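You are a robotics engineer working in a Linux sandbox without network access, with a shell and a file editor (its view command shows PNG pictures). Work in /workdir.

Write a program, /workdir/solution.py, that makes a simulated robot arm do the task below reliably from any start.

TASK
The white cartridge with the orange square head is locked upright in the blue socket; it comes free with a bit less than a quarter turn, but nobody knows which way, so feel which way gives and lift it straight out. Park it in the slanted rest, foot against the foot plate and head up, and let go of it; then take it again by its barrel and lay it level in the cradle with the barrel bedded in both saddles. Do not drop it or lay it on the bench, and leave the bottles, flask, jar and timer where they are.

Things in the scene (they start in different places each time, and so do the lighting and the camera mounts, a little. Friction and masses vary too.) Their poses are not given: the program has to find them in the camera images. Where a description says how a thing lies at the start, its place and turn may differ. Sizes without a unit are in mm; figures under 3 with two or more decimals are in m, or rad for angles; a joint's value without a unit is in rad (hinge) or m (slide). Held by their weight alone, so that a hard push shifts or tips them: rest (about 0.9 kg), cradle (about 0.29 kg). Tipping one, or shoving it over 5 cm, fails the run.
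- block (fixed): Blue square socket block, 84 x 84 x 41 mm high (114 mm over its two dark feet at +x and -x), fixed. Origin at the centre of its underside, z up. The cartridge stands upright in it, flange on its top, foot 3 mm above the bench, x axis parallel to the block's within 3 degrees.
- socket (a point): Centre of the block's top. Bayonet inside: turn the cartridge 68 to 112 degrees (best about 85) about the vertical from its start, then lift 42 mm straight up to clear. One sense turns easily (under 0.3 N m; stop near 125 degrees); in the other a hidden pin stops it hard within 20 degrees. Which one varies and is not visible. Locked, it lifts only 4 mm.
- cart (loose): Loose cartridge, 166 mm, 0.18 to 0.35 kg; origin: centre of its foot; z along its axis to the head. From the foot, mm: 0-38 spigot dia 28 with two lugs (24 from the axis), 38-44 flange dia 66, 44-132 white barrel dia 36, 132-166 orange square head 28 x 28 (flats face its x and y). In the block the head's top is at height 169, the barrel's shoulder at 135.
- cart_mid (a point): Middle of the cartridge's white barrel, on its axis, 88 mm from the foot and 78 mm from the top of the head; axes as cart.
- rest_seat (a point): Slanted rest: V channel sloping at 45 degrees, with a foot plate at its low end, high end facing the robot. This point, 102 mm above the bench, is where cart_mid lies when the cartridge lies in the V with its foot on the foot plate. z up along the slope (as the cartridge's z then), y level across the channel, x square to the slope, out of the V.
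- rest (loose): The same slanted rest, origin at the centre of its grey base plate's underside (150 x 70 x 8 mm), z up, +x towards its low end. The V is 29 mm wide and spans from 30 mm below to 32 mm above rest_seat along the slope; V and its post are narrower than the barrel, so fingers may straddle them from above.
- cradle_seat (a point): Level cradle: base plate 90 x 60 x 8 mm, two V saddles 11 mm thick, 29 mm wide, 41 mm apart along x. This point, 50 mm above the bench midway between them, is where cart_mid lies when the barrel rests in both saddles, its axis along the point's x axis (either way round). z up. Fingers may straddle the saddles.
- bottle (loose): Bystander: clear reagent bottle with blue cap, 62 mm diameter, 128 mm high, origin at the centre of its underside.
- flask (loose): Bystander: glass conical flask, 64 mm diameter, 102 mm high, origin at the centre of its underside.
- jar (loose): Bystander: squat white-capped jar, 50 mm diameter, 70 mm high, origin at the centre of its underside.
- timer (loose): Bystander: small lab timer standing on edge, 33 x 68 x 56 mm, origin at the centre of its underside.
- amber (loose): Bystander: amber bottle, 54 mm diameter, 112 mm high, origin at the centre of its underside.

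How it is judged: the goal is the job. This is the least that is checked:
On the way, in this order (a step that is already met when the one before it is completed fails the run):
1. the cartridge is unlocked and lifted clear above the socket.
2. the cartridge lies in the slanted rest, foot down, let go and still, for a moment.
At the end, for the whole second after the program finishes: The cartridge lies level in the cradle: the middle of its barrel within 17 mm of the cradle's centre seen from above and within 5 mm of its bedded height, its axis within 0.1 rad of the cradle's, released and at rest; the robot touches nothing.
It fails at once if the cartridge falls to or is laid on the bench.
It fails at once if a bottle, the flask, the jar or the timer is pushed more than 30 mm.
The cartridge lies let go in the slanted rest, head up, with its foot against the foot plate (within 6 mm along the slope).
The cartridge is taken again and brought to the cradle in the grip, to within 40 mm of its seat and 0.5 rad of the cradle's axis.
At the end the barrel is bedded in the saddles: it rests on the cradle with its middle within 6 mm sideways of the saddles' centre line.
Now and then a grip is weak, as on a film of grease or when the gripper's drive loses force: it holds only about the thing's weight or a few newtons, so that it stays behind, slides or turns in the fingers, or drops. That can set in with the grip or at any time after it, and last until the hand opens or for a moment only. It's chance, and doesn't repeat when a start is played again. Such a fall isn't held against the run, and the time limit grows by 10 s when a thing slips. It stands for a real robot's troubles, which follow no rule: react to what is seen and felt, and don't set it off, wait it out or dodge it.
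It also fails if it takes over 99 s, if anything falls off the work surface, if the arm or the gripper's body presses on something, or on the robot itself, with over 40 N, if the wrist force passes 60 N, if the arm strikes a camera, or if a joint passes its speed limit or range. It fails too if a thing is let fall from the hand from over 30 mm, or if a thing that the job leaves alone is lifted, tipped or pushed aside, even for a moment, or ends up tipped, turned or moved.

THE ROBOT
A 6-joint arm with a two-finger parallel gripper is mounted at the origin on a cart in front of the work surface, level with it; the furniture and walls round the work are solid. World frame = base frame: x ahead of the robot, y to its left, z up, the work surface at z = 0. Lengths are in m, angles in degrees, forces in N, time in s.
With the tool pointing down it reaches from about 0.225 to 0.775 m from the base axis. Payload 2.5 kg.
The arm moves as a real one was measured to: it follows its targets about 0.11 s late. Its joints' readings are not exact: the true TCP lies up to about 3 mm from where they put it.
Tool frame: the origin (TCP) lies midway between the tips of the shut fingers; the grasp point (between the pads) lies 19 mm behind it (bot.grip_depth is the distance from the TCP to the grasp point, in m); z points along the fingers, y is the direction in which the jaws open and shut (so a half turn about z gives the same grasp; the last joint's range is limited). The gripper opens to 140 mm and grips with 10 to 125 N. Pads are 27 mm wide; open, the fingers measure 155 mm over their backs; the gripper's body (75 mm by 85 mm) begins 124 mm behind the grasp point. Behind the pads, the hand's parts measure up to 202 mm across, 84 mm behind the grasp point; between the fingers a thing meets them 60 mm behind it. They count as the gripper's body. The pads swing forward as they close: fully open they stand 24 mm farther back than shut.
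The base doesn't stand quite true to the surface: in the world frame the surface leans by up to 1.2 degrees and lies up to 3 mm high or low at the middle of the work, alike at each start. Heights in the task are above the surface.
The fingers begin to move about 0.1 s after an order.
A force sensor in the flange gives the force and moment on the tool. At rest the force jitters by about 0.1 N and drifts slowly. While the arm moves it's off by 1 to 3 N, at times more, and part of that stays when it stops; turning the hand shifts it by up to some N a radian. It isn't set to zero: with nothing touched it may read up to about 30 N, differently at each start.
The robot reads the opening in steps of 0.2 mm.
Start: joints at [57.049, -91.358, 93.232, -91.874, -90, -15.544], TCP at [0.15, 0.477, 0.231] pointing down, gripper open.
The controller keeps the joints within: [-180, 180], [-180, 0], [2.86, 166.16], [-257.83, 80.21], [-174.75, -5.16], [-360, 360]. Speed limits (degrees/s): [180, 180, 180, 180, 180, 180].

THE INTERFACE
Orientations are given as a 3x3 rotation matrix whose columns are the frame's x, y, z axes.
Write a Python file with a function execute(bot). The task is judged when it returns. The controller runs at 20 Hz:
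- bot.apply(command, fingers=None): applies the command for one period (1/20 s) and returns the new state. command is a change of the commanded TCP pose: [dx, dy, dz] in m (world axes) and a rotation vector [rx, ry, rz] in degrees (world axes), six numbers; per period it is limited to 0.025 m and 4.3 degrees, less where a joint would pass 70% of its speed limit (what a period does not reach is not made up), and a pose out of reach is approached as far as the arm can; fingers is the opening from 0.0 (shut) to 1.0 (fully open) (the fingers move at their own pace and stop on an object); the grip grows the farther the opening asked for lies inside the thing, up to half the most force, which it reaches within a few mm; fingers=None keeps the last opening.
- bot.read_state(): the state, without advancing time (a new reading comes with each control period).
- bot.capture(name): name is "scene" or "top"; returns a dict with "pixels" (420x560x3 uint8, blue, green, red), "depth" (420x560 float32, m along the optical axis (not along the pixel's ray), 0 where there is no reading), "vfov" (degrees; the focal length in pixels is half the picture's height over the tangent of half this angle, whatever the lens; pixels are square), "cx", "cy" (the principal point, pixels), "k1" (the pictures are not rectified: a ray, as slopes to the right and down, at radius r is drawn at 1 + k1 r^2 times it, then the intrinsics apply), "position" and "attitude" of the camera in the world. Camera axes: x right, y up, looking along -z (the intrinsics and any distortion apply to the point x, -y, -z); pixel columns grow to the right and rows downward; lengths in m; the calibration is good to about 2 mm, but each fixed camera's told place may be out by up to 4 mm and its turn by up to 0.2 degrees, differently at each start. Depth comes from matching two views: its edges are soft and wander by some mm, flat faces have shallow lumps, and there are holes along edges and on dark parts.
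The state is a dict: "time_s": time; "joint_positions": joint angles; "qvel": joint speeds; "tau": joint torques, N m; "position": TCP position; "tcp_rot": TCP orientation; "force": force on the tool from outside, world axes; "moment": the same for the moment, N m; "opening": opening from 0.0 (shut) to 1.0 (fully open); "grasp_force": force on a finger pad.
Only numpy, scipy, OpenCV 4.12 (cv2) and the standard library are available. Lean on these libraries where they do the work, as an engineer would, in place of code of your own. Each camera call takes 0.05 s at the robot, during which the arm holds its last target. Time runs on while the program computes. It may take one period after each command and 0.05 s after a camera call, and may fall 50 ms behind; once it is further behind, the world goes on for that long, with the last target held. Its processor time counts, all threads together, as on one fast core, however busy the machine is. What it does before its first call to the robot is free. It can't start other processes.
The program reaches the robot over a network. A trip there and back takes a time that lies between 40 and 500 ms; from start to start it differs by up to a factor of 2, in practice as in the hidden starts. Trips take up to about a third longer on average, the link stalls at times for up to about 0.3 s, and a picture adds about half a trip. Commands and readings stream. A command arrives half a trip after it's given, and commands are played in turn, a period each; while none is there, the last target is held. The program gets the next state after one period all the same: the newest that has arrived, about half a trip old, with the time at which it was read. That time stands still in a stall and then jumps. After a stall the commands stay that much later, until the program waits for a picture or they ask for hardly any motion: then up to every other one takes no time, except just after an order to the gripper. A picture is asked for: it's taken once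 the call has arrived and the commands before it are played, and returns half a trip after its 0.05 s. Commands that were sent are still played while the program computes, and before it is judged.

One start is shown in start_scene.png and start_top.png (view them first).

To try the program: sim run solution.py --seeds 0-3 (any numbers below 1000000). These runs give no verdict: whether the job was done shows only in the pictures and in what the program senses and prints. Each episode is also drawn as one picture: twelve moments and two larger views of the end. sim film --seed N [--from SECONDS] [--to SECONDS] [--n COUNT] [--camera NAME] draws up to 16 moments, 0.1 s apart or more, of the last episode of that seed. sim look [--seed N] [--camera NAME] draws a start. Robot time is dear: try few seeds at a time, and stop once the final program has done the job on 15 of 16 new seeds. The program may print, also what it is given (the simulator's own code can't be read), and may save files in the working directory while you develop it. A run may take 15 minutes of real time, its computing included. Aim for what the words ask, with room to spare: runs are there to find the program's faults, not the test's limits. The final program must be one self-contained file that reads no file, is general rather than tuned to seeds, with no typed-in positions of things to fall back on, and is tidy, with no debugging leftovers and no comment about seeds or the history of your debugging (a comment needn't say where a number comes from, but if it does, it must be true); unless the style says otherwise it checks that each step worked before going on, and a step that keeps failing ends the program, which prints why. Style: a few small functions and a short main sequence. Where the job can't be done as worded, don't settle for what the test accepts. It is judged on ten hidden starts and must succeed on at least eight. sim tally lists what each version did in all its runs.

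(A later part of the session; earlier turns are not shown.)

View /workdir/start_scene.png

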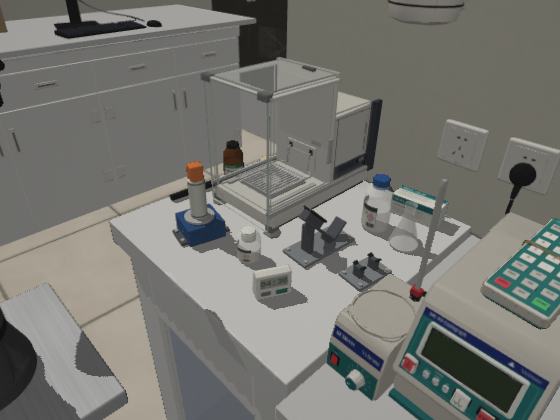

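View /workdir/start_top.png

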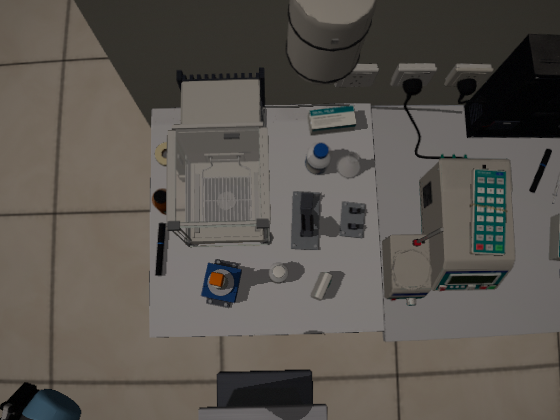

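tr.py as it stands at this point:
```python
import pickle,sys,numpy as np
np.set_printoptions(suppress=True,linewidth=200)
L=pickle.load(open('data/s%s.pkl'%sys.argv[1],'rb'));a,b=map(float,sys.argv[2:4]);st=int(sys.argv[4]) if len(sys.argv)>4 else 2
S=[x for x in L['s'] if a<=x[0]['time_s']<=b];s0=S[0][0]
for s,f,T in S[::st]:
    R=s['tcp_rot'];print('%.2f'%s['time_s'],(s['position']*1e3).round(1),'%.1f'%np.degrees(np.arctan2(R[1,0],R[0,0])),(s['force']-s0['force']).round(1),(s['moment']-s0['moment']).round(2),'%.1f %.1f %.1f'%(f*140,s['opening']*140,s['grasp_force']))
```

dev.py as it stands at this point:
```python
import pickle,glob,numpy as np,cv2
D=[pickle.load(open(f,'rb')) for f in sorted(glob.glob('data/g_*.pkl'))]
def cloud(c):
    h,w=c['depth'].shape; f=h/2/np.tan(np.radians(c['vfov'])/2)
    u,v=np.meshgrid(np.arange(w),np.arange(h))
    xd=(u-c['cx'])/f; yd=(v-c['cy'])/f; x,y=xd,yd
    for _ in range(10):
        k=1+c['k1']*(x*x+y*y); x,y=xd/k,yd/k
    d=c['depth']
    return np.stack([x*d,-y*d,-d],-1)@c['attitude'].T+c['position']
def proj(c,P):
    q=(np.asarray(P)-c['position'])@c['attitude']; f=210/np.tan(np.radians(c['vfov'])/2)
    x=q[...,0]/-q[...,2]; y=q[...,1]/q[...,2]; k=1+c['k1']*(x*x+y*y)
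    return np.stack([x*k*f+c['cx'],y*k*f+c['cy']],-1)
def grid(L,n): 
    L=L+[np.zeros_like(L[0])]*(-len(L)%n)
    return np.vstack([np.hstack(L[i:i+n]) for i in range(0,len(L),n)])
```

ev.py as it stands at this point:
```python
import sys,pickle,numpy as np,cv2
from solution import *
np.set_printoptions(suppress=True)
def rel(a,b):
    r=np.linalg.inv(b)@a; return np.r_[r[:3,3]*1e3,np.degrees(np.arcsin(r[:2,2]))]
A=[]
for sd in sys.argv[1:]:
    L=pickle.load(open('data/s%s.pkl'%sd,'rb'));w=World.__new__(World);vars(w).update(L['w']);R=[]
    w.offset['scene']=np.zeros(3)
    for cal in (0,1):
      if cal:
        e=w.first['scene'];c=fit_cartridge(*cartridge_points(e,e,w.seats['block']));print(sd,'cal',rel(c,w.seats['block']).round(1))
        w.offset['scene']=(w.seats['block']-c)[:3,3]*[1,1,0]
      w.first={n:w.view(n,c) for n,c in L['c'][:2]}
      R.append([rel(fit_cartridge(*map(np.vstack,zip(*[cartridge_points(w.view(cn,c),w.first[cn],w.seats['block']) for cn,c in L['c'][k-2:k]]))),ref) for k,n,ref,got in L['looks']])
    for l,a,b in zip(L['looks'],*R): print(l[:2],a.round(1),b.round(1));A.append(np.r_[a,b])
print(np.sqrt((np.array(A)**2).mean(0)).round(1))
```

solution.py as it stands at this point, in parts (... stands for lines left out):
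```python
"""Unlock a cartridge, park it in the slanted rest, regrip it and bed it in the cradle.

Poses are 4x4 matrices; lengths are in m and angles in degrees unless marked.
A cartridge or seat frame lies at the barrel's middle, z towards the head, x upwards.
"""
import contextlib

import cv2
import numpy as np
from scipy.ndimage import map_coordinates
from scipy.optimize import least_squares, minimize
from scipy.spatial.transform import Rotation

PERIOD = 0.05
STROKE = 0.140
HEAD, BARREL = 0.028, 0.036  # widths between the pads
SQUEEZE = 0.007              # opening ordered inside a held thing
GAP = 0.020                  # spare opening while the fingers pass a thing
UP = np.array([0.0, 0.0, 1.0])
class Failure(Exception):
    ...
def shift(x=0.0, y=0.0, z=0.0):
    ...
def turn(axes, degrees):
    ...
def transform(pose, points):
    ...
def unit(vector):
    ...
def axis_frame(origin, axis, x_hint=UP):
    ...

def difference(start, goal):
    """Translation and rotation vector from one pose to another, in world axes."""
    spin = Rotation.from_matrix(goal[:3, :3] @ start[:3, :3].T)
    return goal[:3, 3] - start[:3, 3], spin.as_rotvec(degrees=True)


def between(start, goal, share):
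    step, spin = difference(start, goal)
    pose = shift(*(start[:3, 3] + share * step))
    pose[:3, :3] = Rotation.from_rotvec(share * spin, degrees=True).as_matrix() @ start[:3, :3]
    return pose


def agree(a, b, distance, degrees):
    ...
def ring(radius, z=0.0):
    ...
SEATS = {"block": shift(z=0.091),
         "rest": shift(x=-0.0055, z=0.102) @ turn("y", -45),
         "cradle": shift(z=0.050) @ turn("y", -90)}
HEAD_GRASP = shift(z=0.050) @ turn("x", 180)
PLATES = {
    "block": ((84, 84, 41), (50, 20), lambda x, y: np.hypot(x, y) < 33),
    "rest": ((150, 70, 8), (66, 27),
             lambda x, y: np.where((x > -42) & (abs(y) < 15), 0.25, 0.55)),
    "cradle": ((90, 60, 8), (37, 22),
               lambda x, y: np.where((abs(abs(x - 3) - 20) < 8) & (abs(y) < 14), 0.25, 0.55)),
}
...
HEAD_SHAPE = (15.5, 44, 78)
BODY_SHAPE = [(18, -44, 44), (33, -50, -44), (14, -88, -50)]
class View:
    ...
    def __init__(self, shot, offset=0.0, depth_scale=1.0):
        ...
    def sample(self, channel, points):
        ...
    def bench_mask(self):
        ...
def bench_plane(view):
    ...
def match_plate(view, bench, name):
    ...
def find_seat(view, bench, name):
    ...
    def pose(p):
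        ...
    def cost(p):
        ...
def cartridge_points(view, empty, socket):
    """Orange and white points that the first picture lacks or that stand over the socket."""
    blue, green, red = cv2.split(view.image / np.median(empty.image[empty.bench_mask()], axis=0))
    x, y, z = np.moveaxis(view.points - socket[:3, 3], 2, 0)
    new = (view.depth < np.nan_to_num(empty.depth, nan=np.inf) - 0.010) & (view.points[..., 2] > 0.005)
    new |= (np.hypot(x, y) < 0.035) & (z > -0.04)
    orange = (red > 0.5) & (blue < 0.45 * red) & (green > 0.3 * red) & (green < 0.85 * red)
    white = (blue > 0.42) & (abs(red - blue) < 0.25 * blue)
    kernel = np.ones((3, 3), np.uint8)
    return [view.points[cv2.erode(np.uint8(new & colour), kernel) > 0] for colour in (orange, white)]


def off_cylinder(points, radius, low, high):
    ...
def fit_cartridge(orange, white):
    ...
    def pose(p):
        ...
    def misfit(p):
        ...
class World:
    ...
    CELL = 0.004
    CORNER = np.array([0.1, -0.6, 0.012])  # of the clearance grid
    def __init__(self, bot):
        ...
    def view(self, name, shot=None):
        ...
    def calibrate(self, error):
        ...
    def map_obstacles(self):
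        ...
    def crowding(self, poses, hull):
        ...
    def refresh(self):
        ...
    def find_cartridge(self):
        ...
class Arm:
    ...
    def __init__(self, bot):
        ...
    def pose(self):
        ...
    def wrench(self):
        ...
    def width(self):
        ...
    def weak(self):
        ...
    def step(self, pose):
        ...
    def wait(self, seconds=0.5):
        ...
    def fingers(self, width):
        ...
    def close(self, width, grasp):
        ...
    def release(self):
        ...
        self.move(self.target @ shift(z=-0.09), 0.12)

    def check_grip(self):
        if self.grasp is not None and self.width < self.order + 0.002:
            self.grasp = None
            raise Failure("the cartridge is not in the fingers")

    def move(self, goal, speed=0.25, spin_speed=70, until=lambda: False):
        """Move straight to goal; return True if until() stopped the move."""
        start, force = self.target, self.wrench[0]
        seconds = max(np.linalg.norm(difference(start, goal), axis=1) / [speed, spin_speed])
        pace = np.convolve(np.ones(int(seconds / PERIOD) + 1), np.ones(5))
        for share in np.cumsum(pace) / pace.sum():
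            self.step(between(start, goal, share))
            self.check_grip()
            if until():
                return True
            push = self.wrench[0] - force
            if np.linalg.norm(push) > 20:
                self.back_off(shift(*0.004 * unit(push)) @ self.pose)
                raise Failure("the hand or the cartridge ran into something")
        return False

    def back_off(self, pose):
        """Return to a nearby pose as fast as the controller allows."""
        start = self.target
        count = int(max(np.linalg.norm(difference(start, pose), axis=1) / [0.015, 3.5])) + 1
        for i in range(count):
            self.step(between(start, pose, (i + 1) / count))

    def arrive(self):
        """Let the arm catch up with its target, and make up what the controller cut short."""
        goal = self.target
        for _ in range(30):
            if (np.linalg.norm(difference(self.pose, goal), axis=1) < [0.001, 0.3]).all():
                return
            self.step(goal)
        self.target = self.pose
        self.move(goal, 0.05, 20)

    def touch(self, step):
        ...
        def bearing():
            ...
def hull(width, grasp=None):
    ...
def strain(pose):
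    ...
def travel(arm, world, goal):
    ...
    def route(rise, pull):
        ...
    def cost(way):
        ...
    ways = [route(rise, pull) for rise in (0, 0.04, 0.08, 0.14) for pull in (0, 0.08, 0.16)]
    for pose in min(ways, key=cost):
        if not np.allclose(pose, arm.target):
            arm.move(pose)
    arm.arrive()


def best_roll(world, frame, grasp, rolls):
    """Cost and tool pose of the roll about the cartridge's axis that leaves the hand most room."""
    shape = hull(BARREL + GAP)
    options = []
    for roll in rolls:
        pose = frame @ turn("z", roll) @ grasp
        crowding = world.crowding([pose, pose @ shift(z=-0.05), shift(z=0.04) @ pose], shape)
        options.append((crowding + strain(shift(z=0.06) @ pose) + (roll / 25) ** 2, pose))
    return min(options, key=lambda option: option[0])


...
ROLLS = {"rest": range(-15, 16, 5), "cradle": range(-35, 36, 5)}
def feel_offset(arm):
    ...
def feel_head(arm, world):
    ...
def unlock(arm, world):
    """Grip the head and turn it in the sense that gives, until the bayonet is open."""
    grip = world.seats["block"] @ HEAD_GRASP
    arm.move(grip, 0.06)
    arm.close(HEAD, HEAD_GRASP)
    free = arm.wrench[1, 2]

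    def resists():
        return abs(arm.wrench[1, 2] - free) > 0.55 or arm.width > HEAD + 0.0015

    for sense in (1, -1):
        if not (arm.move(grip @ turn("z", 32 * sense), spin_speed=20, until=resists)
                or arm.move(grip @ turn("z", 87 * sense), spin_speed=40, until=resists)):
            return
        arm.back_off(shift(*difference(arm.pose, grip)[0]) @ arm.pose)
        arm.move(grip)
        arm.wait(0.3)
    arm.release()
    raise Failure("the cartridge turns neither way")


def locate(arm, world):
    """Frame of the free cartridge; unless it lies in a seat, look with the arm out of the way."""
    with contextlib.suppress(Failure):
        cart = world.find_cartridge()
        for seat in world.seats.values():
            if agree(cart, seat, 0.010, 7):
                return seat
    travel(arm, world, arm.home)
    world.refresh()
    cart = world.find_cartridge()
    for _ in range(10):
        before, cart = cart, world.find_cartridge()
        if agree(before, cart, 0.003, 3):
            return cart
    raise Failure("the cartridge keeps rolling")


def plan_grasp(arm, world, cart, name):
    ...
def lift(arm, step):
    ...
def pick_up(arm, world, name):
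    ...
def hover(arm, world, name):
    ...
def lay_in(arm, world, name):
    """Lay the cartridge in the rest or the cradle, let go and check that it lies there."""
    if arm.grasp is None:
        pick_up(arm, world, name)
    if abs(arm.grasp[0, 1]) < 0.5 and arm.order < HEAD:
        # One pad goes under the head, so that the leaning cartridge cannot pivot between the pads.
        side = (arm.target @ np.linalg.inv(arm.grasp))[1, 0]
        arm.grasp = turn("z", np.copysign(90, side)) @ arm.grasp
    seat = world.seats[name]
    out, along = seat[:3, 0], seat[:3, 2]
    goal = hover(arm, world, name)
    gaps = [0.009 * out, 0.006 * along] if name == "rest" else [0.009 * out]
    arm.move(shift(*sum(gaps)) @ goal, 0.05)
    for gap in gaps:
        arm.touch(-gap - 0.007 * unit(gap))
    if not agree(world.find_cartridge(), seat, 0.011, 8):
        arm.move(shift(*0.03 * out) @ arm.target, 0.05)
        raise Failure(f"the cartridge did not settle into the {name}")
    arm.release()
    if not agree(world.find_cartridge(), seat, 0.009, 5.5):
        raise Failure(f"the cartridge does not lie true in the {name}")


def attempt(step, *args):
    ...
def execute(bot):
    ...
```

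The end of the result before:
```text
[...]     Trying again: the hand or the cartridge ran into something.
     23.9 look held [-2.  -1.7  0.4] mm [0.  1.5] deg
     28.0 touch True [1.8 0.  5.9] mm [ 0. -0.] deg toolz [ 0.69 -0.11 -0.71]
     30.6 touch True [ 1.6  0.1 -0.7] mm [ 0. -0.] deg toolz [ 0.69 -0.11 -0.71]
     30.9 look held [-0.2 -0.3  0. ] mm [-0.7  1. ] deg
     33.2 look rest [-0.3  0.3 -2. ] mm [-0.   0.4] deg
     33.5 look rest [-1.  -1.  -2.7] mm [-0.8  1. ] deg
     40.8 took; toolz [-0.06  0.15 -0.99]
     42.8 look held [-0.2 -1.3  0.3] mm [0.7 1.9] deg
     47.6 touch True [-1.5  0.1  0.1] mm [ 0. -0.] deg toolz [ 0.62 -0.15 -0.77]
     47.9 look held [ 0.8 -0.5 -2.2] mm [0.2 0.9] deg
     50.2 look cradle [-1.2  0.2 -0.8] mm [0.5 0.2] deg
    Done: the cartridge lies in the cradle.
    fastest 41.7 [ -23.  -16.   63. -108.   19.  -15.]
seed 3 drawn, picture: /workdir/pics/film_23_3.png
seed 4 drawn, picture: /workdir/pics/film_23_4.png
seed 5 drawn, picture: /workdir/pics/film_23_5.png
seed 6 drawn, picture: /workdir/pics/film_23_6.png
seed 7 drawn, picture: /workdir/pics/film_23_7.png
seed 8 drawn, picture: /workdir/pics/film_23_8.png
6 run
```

```bash
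cd /workdir; python3 tr.py 5 10.3 17 4; echo; python3 tr.py 8 18.2 22.5 3; echo; python3 tr.py 3 39.6 43 2; python3 -c "
from dev import *
from solution import *
L=pickle.load(open('data/s7.pkl','rb'));w=World.__new__(World);vars(w).update(L['w'])
T=[]
for n,c in L['c'][2:4]:
  v=w.view(n,c);z=cv2.applyColorMap(np.clip(np.nan_to_num(v.points[...,2])/.3*255,0,255).astype('u1'),cv2.COLORMAP_TURBO);z[c['depth']==0]=0
  T+=[cv2.resize(i[130:290,270:430],None,fx=3,fy=3) for i in (c['pixels'],z)]
  p=c['pixels'][130:290,270:400].reshape(-1,3).astype(int);print(np.percentile(p[p[:,2]>1.6*p[:,0]+10],[10,50,90],axis=0))
  e=View(dict(L['c'][:2])[n]);print(np.median(e.image[e.bench_mask()],0))
cv2.imwrite('pics/a.png',grid(T,4))
for d in D:
  o=[]
  for n in ('top','scene'):
    e=View(d[n][0]);im=e.image/np.median(e.image[e.bench_mask()],0);P=e.points
    for m in ((P[...,0]<.5)&(P[...,0]>.38)&(P[...,2]>.135)&(abs(P[...,1]-.12)<.1),(P[...,0]>.6)&(P[...,0]<.72)&(P[...,2]>.03)&(P[...,1]>.19)):
      q=im[m&(im[...,2]>1.5*im[...,0])];o.append(np.r_[np.percentile(q[:,2],[25,90]),np.percentile(q[:,:2]/q[:,2:],60,axis=0)].round(2))
  print(*o)
"; sim film --seed 8 --from 19 --to 22 --n 6
```

View /workdir/pics/a.png

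```text
10.32 [462.9  89.  138.3] -12.4 [0. 0. 0.] [0. 0. 0.] 21.0 31.5 0.0
10.51 [463.1  89.  138.6] -12.4 [0.5 0.7 3.5] [ 0.07 -0.09 -0.  ] 21.0 25.9 61.7
10.72 [463.1  89.  138.6] -12.4 [0.5 0.9 3.5] [ 0.07 -0.08 -0.  ] 21.0 25.9 61.7
10.93 [463.1  89.  138.6] -12.4 [0.  0.7 3.4] [ 0.08 -0.09  0.01] 21.0 25.9 61.7
11.12 [463.1  89.  138.6] -13.4 [0.5 0.1 3.7] [-0.12  0.05  0.03] 21.0 25.9 61.7
11.31 [463.1  88.9 138.6] -16.7 [0.5 0.2 3.3] [-0.15  0.04 -0.03] 21.0 25.9 61.7
11.49 [463.1  88.9 138.6] -20.3 [-0.3 -0.2  3.5] [-0.21  0.09 -0.02] 21.0 25.9 61.7
11.71 [463.1  88.9 138.6] -24.7 [ 0.1 -0.8  4.1] [-0.24  0.08 -0.09] 21.0 25.9 61.7
11.93 [463.1  88.9 138.6] -29.0 [ 0.8 -1.   3.3] [-0.32  0.06 -0.14] 21.0 25.9 61.7
12.12 [463.1  88.9 138.6] -32.8 [ 1.6 -2.1  3.7] [-0.42  0.06 -0.2 ] 21.0 25.9 61.7
12.30 [463.1  88.9 138.6] -36.5 [-0.5 -1.8  3.6] [-0.44  0.14 -0.19] 21.0 25.9 61.7
12.52 [463.1  88.9 138.6] -40.8 [-0.  -2.5  3.5] [-0.46  0.14 -0.24] 21.0 25.9 61.7
12.72 [463.1  88.9 138.6] -43.8 [ 0.2 -2.6  4.1] [-0.51  0.15 -0.28] 21.0 25.9 61.7
12.92 [463.1  88.9 138.6] -46.3 [ 0.3 -2.9  3.9] [-0.51  0.14 -0.31] 21.0 25.9 61.7
13.12 [463.1  88.8 138.6] -53.1 [-0.1 -3.6  2.9] [-0.65  0.23 -0.38] 21.0 25.9 61.7
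13.32 [463.1  88.8 138.6] -60.9 [ 0.6 -3.5  3.5] [-0.64  0.2  -0.46] 21.0 25.9 61.7
13.52 [463.1  88.8 138.6] -68.8 [-0.7 -4.3  3.8] [-0.7   0.32 -0.48] 21.0 25.9 61.7
13.72 [463.1  88.8 138.6] -76.6 [-1.  -5.3  3.2] [-0.74  0.37 -0.55] 21.0 25.9 61.7
13.93 [463.1  88.8 138.6] -83.6 [-1.2 -5.1  4.5] [-0.71  0.39 -0.64] 21.0 25.9 61.8
14.12 [463.   89.  138.7] -76.6 [-1.6 -2.6  5.3] [-0.09  0.59 -0.62] 21.0 25.9 61.8
14.32 [463.   89.1 138.7] -68.5 [-1.  -3.   4.7] [-0.1   0.55 -0.58] 21.0 25.9 61.7
14.51 [463.   89.  138.6] -56.5 [-0.5 -2.1  4.5] [-0.12  0.44 -0.49] 21.0 25.9 61.7
14.72 [463.   89.  138.6] -41.6 [-0.1 -0.9  5.1] [-0.11  0.33 -0.33] 21.0 25.9 61.8
14.89 [463.1  89.  138.6] -30.1 [-0.4 -1.   4.1] [-0.05  0.23 -0.21] 21.0 25.9 61.7
15.12 [463.1  89.  138.6] -16.2 [-0.8  0.2  3.4] [-0.01  0.13 -0.03] 21.0 25.9 61.7
15.26 [463.1  89.  138.6] -12.9 [-0.7  0.7  3.7] [ 0.07  0.09 -0.02] 21.0 25.9 61.7
15.53 [463.1  89.  138.6] -12.4 [-0.4  0.8  3.4] [ 0.04  0.07 -0.01] 21.0 25.9 61.7
15.72 [463.1  89.  138.6] -12.0 [-0.2  0.4  3.4] [ 0.03  0.06 -0.01] 21.0 25.9 61.7
15.91 [463.1  89.  138.6] -9.4 [-0.9  0.7  3.6] [0.07 0.11 0.03] 21.0 25.9 61.7
16.12 [463.1  88.8 138.7] -5.2 [ 0.2 -1.5  4.2] [-0.78  0.    0.  ] 21.0 25.9 61.7
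16.32 [463.3  88.3 138.8] -1.2 [ 0.6 -4.5  4.6] [-2.08 -0.1  -0.04] 21.0 25.9 61.8
16.51 [463.4  87.9 138.8] 2.4 [ 1.6 -6.5  3.9] [-2.78 -0.44 -1.07] 21.0 25.9 61.9
16.71 [463.4  87.6 138.8] 4.8 [ 1.1 -7.6  3.2] [-3.11 -0.52 -1.49] 21.0 25.9 62.1
16.92 [463.4  88.2 138.8] -1.1 [ 0.5 -3.5  4.2] [-1.65 -0.15  0.11] 21.0 25.9 61.9

18.20 [421.8 160.3 195.9] 103.6 [0. 0. 0.] [0. 0. 0.] 21.0 25.6 61.4
18.41 [421.9 160.2 203.4] 103.6 [ 0.5  0.1 -0.6] [ 0.01 -0.01  0.01] 21.0 25.6 61.4
18.56 [421.6 160.2 210.7] 103.6 [ 0.2 -0.3 -1.1] [-0.   -0.01  0.01] 21.0 25.6 61.4
18.71 [421.8 160.2 235.4] 103.6 [-0.3 -0.  -0.6] [-0.    0.   -0.01] 21.0 25.6 61.4
18.86 [422.1 160.3 269.6] 103.6 [-0.1 -0.4 -0.2] [ 0.01 -0.01 -0.  ] 21.0 25.6 61.4
19.01 [422.2 160.3 304.6] 103.6 [-0.2  0.5  0.9] [-0.  0. -0.] 21.0 25.6 61.4
19.16 [422.3 160.3 333.4] 103.6 [-0.3 -0.2  1.4] [-0.    0.01  0.  ] 21.0 25.6 61.4
19.31 [421.3 157.8 343.6] 103.4 [1.3 1.5 0.5] [ 0.2  -0.12 -0.01] 21.0 25.6 61.4
19.46 [414.  139.9 344.4] 101.9 [-0.1  1.7  0.4] [ 0.19 -0.01 -0.01] 21.0 25.6 61.4
19.61 [400.8 108.1 344.9] 99.3 [-2.   1.8 -0.2] [-0.    0.39 -0.03] 21.0 25.6 61.4
19.76 [386.7  74.3 345. ] 96.4 [-1.7 -0.5 -0.3] [ 0.02  0.65 -0.03] 21.0 25.6 61.4
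19.91 [373.5  42.8 344.9] 93.7 [-3.  -1.2  0. ] [-0.15  1.05 -0.1 ] 21.0 25.6 61.4
20.06 [367.4  26.5 344.8] 92.2 [-5.1  0.4 -0.9] [-0.03  1.29 -0.1 ] 21.0 25.6 61.4
20.21 [378.1  18.5 344.9] 91.5 [-3.5  1.3 -1.3] [ 0.17  1.28 -0.01] 21.0 25.6 61.4
20.36 [406.    4.1 344.7] 90.3 [-2.7 -0.5 -1.1] [ 0.13  1.21 -0.04] 21.0 25.6 61.4
20.51 [438.6 -12.7 344.6] 88.8 [-4.3  0.5 -1.5] [ 0.14  1.3  -0.05] 21.0 25.6 61.4
20.52 [442.2 -14.6 344.6] 88.7 [-4.2  0.6 -2.2] [ 0.15  1.31 -0.05] 21.0 25.6 61.4
20.81 [484.8 -38.2 342.9] 86.6 [-19.5  -5.5  -1.4] [-2.    7.44 -1.66] 21.0 25.6 62.0
20.96 [503.6 -47.6 344.6] 85.8 [-5.4 -2.7 -1.6] [-1.19  2.21 -1.1 ] 21.0 25.6 62.3
21.11 [535.9 -62.8 344.6] 84.6 [-4.8  0.8 -1.6] [ 0.24  1.62 -0.06] 21.0 25.6 62.4
21.26 [550.8 -71.3 342.7] 83.9 [-0.5 -1.9 -3.3] [ 0.03  1.29 -0.2 ] 21.0 25.6 62.5
21.41 [518.3 -56.  342.8] 85.1 [-3.   0.5 -1.9] [ 0.21  1.51 -0.05] 21.0 25.6 62.4
21.56 [488.  -44.2 343.2] 86.1 [-4.7  3.1 -0.5] [0.67 1.59 0.24] 21.0 25.6 62.6
21.71 [481.  -57.4 342.6] 85.0 [-4.6  1.3 -1.4] [ 0.27  1.57 -0.03] 21.0 25.6 62.6
21.86 [477.9 -72.9 342.1] 83.7 [-6.1 -0.4 -2.2] [ 0.15  1.86 -0.18] 21.0 25.6 62.6
22.02 [489.7 -78.6 342.7] 83.2 [-5.3  0.6 -1.5] [ 0.32  1.89 -0.07] 21.0 25.6 62.6
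22.16 [517.5 -85.4 342.7] 82.7 [-3.9  0.1 -2.5] [ 0.3   1.77 -0.06] 21.0 25.6 62.6
22.31 [552.4 -93.4 342.5] 82.0 [-4.   0.7 -2.4] [ 0.32  1.79 -0.09] 21.0 25.6 62.6
22.46 [ 587.8 -101.7  342.4] 81.4 [-3.8  1.  -2.8] [ 0.34  1.82 -0.07] 21.0 25.6 62.6

39.64 [ 626.  -279.    68.3] -12.5 [0. 0. 0.] [0. 0. 0.] 29.0 32.2 62.5
39.74 [ 626.  -278.9   63.5] -12.5 [-0.1 -0.7 -0.4] [0.   0.01 0.  ] 29.0 32.2 62.5
39.84 [ 626.  -278.9   58.7] -12.5 [-0.2 -0.7 -0.9] [ 0.01  0.01 -0.  ] 29.0 32.2 62.5
39.93 [ 626.  -278.9   54.2] -12.5 [-0.6 -0.8 -0.4] [ 0.    0.03 -0.01] 29.0 32.2 62.5
40.04 [ 625.9 -278.9   49.4] -12.5 [ 0.1 -0.7 -1.1] [ 0.03  0.04 -0.  ] 29.0 32.2 62.5
40.13 [ 625.9 -278.8   46.5] -12.5 [ 0.1 -1.  -1.7] [0.03 0.06 0.  ] 29.0 32.2 62.5
40.24 [ 625.9 -278.8   45.2] -12.5 [ 0.1 -0.5 -1.4] [ 0.02  0.03 -0.  ] 29.0 32.2 62.5
40.34 [ 625.9 -278.9   45.1] -12.5 [ 0.  -0.6 -1. ] [ 0.    0.03 -0.  ] 29.0 32.2 62.5
40.44 [ 625.9 -278.9   45.1] -12.5 [ 0.1 -0.6 -1.1] [ 0.01  0.02 -0.02] 29.0 32.2 62.5
40.54 [ 625.9 -278.9   45.1] -12.5 [-0.2 -0.8 -0.6] [ 0.02  0.02 -0.01] 29.0 32.2 62.5
40.63 [ 625.9 -278.9   45.1] -12.5 [-0.3 -0.7 -0.9] [0.01 0.02 0.  ] 29.0 32.2 62.5
40.74 [ 625.9 -278.9   45.1] -12.5 [-0.4 -0.7 -1.1] [ 0.01  0.02 -0.01] 29.0 32.2 62.5
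40.84 [ 625.9 -278.9   45. ] -12.5 [ 0.1 -0.6 -0.7] [0.01 0.02 0.  ] 29.0 32.2 62.5
40.94 [ 625.9 -278.9   44.8] -12.5 [ 0.2 -0.4 -1. ] [ 0.01  0.02 -0.  ] 29.0 32.2 62.5
41.03 [ 625.9 -278.9   44.4] -12.5 [-0.  -0.7 -0.6] [ 0.01  0.02 -0.  ] 29.0 32.2 62.5
41.10 [ 625.9 -278.9   44.2] -12.5 [ 0.1 -0.8 -0.7] [0.01 0.02 0.  ] 29.0 32.2 62.5
41.24 [ 626.  -278.9   43.7] -12.5 [-0.5 -0.2  0.7] [ 0.03 -0.12  0.05] 29.0 32.2 62.7
41.34 [ 626.1 -278.9   43.5] -12.5 [-0.8  0.1  2.1] [ 0.07 -0.26  0.14] 29.0 32.2 62.9
41.88 [ 625.9 -278.7   43.7] -12.5 [ 0.8 -0.4 -0.4] [-0.01 -0.29  0.08] 35.8 32.2 62.7
41.98 [ 625.9 -278.7   43.7] -12.5 [ 0.7 -0.4 -0.3] [-0.02 -0.29  0.08] 42.5 32.2 62.7
42.07 [ 625.8 -278.7   43.6] -12.5 [ 0.3 -1.1 -1.3] [ 0.01  0.01 -0.  ] 49.2 35.2 12.4
42.18 [ 626.  -278.9   44. ] -12.5 [-0.1 -0.8  2.4] [-0.23 -0.55 -0.01] 56.0 41.7 0.0
42.28 [ 626.  -278.9   44. ] -12.5 [-0.  -0.8  1.9] [-0.23 -0.53 -0.01] 56.0 48.5 0.0
42.38 [ 626.  -278.9   44. ] -12.5 [-0.1 -0.9  2.2] [-0.22 -0.54 -0.  ] 56.0 54.6 0.0
42.48 [ 626.  -278.9   44. ] -12.5 [-0.1 -1.   2.1] [-0.23 -0.54 -0.  ] 56.0 55.9 0.0
42.58 [ 626.  -278.9   44.1] -12.5 [-0.  -0.8  1.6] [-0.23 -0.53 -0.01] 56.0 55.9 0.0
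42.67 [ 626.  -278.9   44.1] -12.5 [ 0.  -0.8  2.4] [-0.22 -0.54 -0.  ] 56.0 55.9 0.0
42.77 [ 626.  -278.9   44. ] -12.5 [-0.  -0.7  1.8] [-0.22 -0.53 -0.01] 56.0 55.9 0.0
42.88 [ 626.  -278.9   44.1] -12.5 [ 0.1 -0.8  1.8] [-0.22 -0.54 -0.01] 56.0 55.9 0.0
42.98 [ 625.4 -278.6   44.7] -12.5 [ 0.5 -1.2  1.6] [-0.22 -0.55 -0.02] 56.0 55.9 0.0
[[ 0.   7.  22.8]
 [ 1.  18.5 43. ]
 [ 4.  25.1 61.1]]
[119. 116. 116.]
[[ 50.   69.  105. ]
 [ 53.   72.  107. ]
 [ 59.   77.2 118. ]]
[230. 232. 230.]
[1.13 1.25 0.09 0.51] [0.26 0.36 0.09 0.44] [0.6  1.06 0.46 0.63] [0.37 0.4  0.65 0.77]
[1.06 1.09 0.04 0.54] [0.21 0.5  0.13 0.45] [0.61 1.05 0.32 0.57] [0.27 0.34 0.39 0.63]
[1.   1.07 0.02 0.5 ] [0.23 0.48 0.12 0.44] [0.6  1.03 0.33 0.57] [0.33 0.41 0.39 0.61]
[1.16 1.18 0.12 0.51] [0.27 0.41 0.1  0.43] [0.5  1.07 0.32 0.56] [0.28 0.38 0.4  0.64]
[1.   1.01 0.12 0.66] [0.26 0.39 0.06 0.41] [0.54 0.95 0.44 0.61] [0.35 0.41 0.61 0.73]
[1.   1.02 0.26 0.72] [0.36 0.44 0.5  0.65] [0.59 0.98 0.32 0.57] [0.35 0.4  0.54 0.69]
[1.01 1.02 0.12 0.65] [0.26 0.4  0.06 0.38] [0.51 0.98 0.3  0.54] [0.29 0.41 0.35 0.58]
[1.   1.02 0.11 0.64] [0.19 0.38 0.07 0.39] [0.49 0.98 0.45 0.63] [0.31 0.39 0.61 0.74]
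[0.97 1.01 0.13 0.71] [0.26 0.46 0.06 0.38] [0.53 0.97 0.42 0.61] [0.37 0.44 0.61 0.72]
[0.99 1.08 0.24 0.53] [0.38 0.43 0.5  0.67] [0.73 1.03 0.47 0.62] [0.45 0.49 0.65 0.76]
[1.01 1.01 0.19 0.7 ] [0.22 0.47 0.16 0.42] [0.49 0.98 0.32 0.56] [0.29 0.35 0.36 0.61]
[0.93 1.06 0.   0.46] [0.25 0.64 0.29 0.54] [0.66 0.98 0.32 0.56] [0.33 0.49 0.64 0.83]
picture: /workdir/pics/part_0_8.png
```

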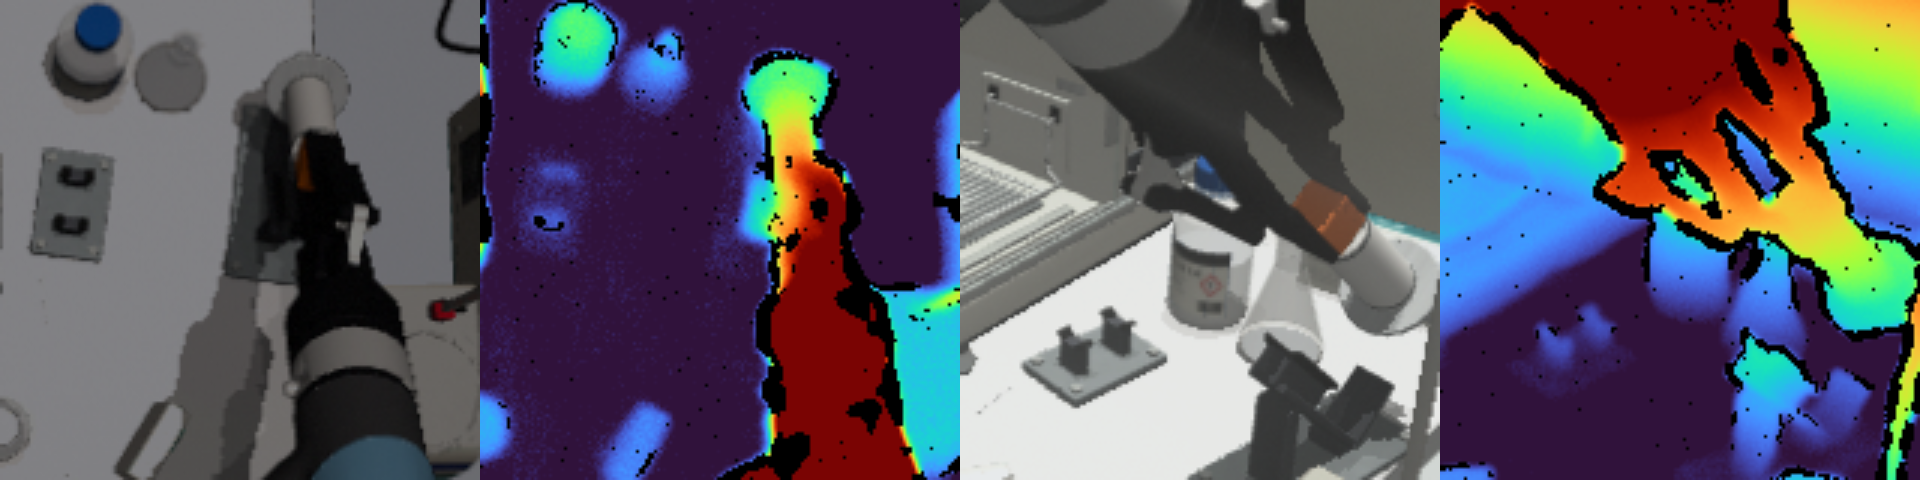

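```bash
cd /workdir; cat > ed.py <<'E'
s=open('solution.py').read()
def rep(a,b):
    global s
    assert s.count(a)==1,a
    s=s.replace(a,b);open('solution.py','w').write(s)
def cut(a,b,new):
    global s
    i=s.index(a);j=s.index(b,i) if b else len(s)
    s=s[:i]+new+s[j:];open('solution.py','w').write(s)
E
python3 - <<'E'
from ed import *
cut('def between','def ring','''def between(start, goal, shares):
    """The poses at the given shares of the straight way from start to goal."""
    step, spin = difference(start, goal)
    poses = np.tile(start, (len(shares), 1, 1))
    poses[:, :3, 3] += np.outer(shares, step)
    turns = Rotation.from_rotvec(np.outer(shares, spin), degrees=True)
    poses[:, :3, :3] = turns.as_matrix() @ start[:3, :3]
    return poses


def spaced(start, goal, distance, degrees):
    """Poses that lead from start to goal in steps no larger than given."""
    count = int(max(np.linalg.norm(difference(start, goal), axis=1) / [distance, degrees])) + 1
    return between(start, goal, np.arange(1, count + 1) / count)


def agree(a, b, distance, degrees):
    """Whether two cartridge frames match; along the axis, 1.5 times the distance is allowed."""
    relative = np.linalg.inv(b) @ a
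    x, y, z = relative[:3, 3]
    return max(np.hypot(x, y), abs(z) / 1.5) < distance and relative[2, 2] > np.cos(np.radians(degrees))


''')
rep('''        for share in np.cumsum(pace) / pace.sum():
            self.step(between(start, goal, share))''','''        for pose in between(start, goal, np.cumsum(pace) / pace.sum()):
            self.step(pose)''')
cut('    def back_off','    def arrive','''    def back_off(self, goal):
        """Return to a nearby pose as fast as the controller allows."""
        for pose in spaced(self.target, goal, 0.012, 3.5):
            self.step(pose)

''')
rep('speed=0.25, spin_speed=70','speed=0.22, spin_speed=60')
cut('    def route','def best_roll','''    def route(rise, *pulls):
        height = max(start[2, 3], goal[2, 3]) + rise
        up, over = (shift(z=height - pose[2, 3]) @ pose for pose in (start, goal))
        return [up, shift(x=-pulls[0]) @ up, shift(x=-pulls[1]) @ over, over, goal]

    def cost(way):
        legs = [(a, b) for a, b in zip([start] + way, way) if not np.allclose(a, b)]
        return sum(world.crowding(spaced(a, b, 0.015, 5), shape) + strain(b)
                   + 3 * np.linalg.norm(a[:, 3] - b[:, 3]) for a, b in legs)

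    pulls = (0, 0.08, 0.16, 0.24)
    ways = [route(*choice) for choice in itertools.product((0, 0.04, 0.08, 0.14), pulls, pulls)]
    for pose in min(ways, key=cost):
        if not np.allclose(pose, arm.target):
            arm.move(pose)
    arm.arrive()


''')
rep('import contextlib','import contextlib\nimport itertools')
rep('''    orange = (red > 0.5) & (blue < 0.45 * red) & (green > 0.3 * red) & (green < 0.85 * red)''','''    orange = (red > 0.25) & (blue < 0.7 * red) & (green > blue + 0.05 * red) & (green < 0.87 * red)''')
rep('(blue > 0.42)','(blue > 0.38)')
rep('''    free = arm.wrench[1, 2]

    def resists():
        return abs(arm.wrench[1, 2] - free) > 0.55 or arm.width > HEAD + 0.0015

    for sense in (1, -1):
''','''    torques = []

    def resists():
        # The sensor's zero wanders as the hand turns, so only a steep change means the pin.
        torques.append(arm.wrench[1, 2])
        return np.ptp(torques[-8:]) > 0.55 or arm.width > HEAD + 0.0015

    for sense in (1, -1):
        torques.clear()
''')
rep('gaps = [0.009 * out, 0.006 * along] if name == "rest" else [0.009 * out]','gaps = [0.010 * out, 0.006 * along] if name == "rest" else [0.013 * out]')
rep('seat, 0.011, 8)','seat, 0.010, 8)');rep('seat, 0.009, 5.5)','seat, 0.008, 5.5)');rep('seat, 0.010, 7)','seat, 0.009, 7)')
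E
cat > plan_test.py <<'E'
import sys,time
from dev import D
import solution
from solution import *
np.set_printoptions(suppress=True,precision=1)
class Bot:
    def __init__(s,d): s.d=d;s.st=dict(d['state'])
    def capture(s,n): return s.d[n][0]
    def read_state(s): return s.st
    def apply(s,c,f):
        s.st=dict(s.st,position=s.st['position']+c[:3],tcp_rot=Rotation.from_rotvec(c[3:],degrees=True).as_matrix()@s.st['tcp_rot'],time_s=s.st['time_s']+.05);P.append(arm.target);return s.st
def room(P,h):
    p=np.vstack([transform(T,h) for T in P]);return round(1e3*float(map_coordinates(w.room,(p-w.CORNER).T/w.CELL,order=1,mode='nearest').min()))
def go(g):
    P.clear();t=time.process_time();travel(arm,w,g);return '(%dmm %.1fs cpu%.2f)'%(room(P,hull(arm.order,arm.grasp)),len(P)/20,time.process_time()-t)
P=[]
for d in D:
    b=Bot(d);arm=Arm(b);w=World(b);w.calibrate(np.zeros(3));o=[];R,C=w.seats['rest'],w.seats['cradle']
    arm.target=w.seats['block']@HEAD_GRASP@turn('z',87)@shift(z=-.06);b.st.update(position=arm.target[:3,3],tcp_rot=arm.target[:3,:3]);arm.order=.021
    o.append(room([arm.target@shift(z=.06)],hull(.05)))
    arm.grasp=turn('z',np.copysign(90,arm.target[1,0]))@HEAD_GRASP
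    g=best_roll(w,R,arm.grasp,ROLLS['rest'])[1];o.append(go(shift(*.05*R[:3,0]+.01*UP)@g))
    arm.move(g@shift(z=-.09));arm.grasp=None;arm.order=.056
    p,_,gr=plan_grasp(arm,w,R,'cradle');o+=[go(p@shift(z=-.1)),'pick',room([p,p@shift(z=-.05)],hull(.056)[8:])]
    arm.move(shift(*.025*R[:3,0]+.035*UP)@p);arm.grasp=gr;arm.order=.029
    c,g=best_roll(w,C,gr,ROLLS['cradle']);o+=[go(shift(z=.06)@g),'lay',room([g,g@shift(z=-.05)],hull(.056)[8:]),room([g],hull(.056)[:8]),round(c,1),g[:3,2]*100,C[:2,3]*1e3]
    print(*o)
E
python3 plan_test.py; sed -i 's/for cal in (0,1)/for cal in (0,0)/' ev.py; python3 ev.py 0 1 2 3 4 6 8 | tail -1
```

```text
35 (27mm 4.1s cpu0.45) (31mm 2.2s cpu0.38) pick 48 (35mm 1.4s cpu0.33) lay 22 21 0.0 [ 63.3  -7.9 -77. ] [ 604.7 -249.5]
65 (20mm 4.8s cpu0.49) (34mm 3.1s cpu0.45) pick 25 (31mm 1.4s cpu0.45) lay 64 27 0.0 [ 64.   -1.7 -76.8] [ 669.4 -253.2]
77 (21mm 3.8s cpu0.62) (79mm 2.2s cpu0.46) pick 87 (9mm 1.4s cpu0.35) lay 21 13 1.7 [ 56.1  26.  -78.6] [666.8 -82.5]
60 (17mm 3.1s cpu0.37) (15mm 2.9s cpu0.34) pick 24 (15mm 1.4s cpu0.37) lay 19 26 0.1 [ 52.8 -22.1 -82. ] [ 618.9 -278.7]
56 (13mm 4.8s cpu0.41) (35mm 3.2s cpu0.37) pick 22 (29mm 1.4s cpu0.48) lay 35 29 0.0 [ 63.1  -8.2 -77.1] [ 621.2 -237.6]
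28 (9mm 5.2s cpu0.51) (26mm 2.9s cpu0.33) pick 31 (26mm 1.4s cpu0.35) lay 37 24 0.0 [ 60.5 -20.  -77.1] [ 629.1 -248.7]
33 (22mm 4.0s cpu0.46) (26mm 2.2s cpu0.46) pick 41 (40mm 1.4s cpu0.39) lay 34 26 0.0 [ 63.8  -2.6 -77. ] [ 658.4 -241.8]
53 (20mm 3.9s cpu0.45) (73mm 2.2s cpu0.42) pick 78 (4mm 2.1s cpu0.41) lay 15 12 1.3 [ 60.6  19.3 -77.2] [645.2 -98.4]
65 (19mm 4.0s cpu0.40) (22mm 3.0s cpu0.46) pick 20 (35mm 1.4s cpu0.34) lay 41 31 0.0 [ 62.  -15.5 -76.9] [ 640.1 -233. ]
26 (22mm 4.6s cpu0.35) (32mm 3.1s cpu0.30) pick 25 (35mm 1.4s cpu0.36) lay 21 28 0.0 [ 61.3 -17.3 -77.1] [ 621.3 -254.2]
51 (22mm 3.6s cpu0.44) (88mm 2.2s cpu0.36) pick 88 (17mm 1.6s cpu0.34) lay 25 7 3.4 [ 57.3  41.3 -70.8] [602.2 -76.3]
70 (22mm 3.2s cpu0.43) (76mm 2.2s cpu0.48) pick 85 (5mm 1.4s cpu0.45) lay 22 13 0.9 [ 60.8  17.5 -77.5] [662.5 -97.7]
[2.2 1.7 2.3 1.  1.3 2.2 1.7 2.3 1.  1.3]
```

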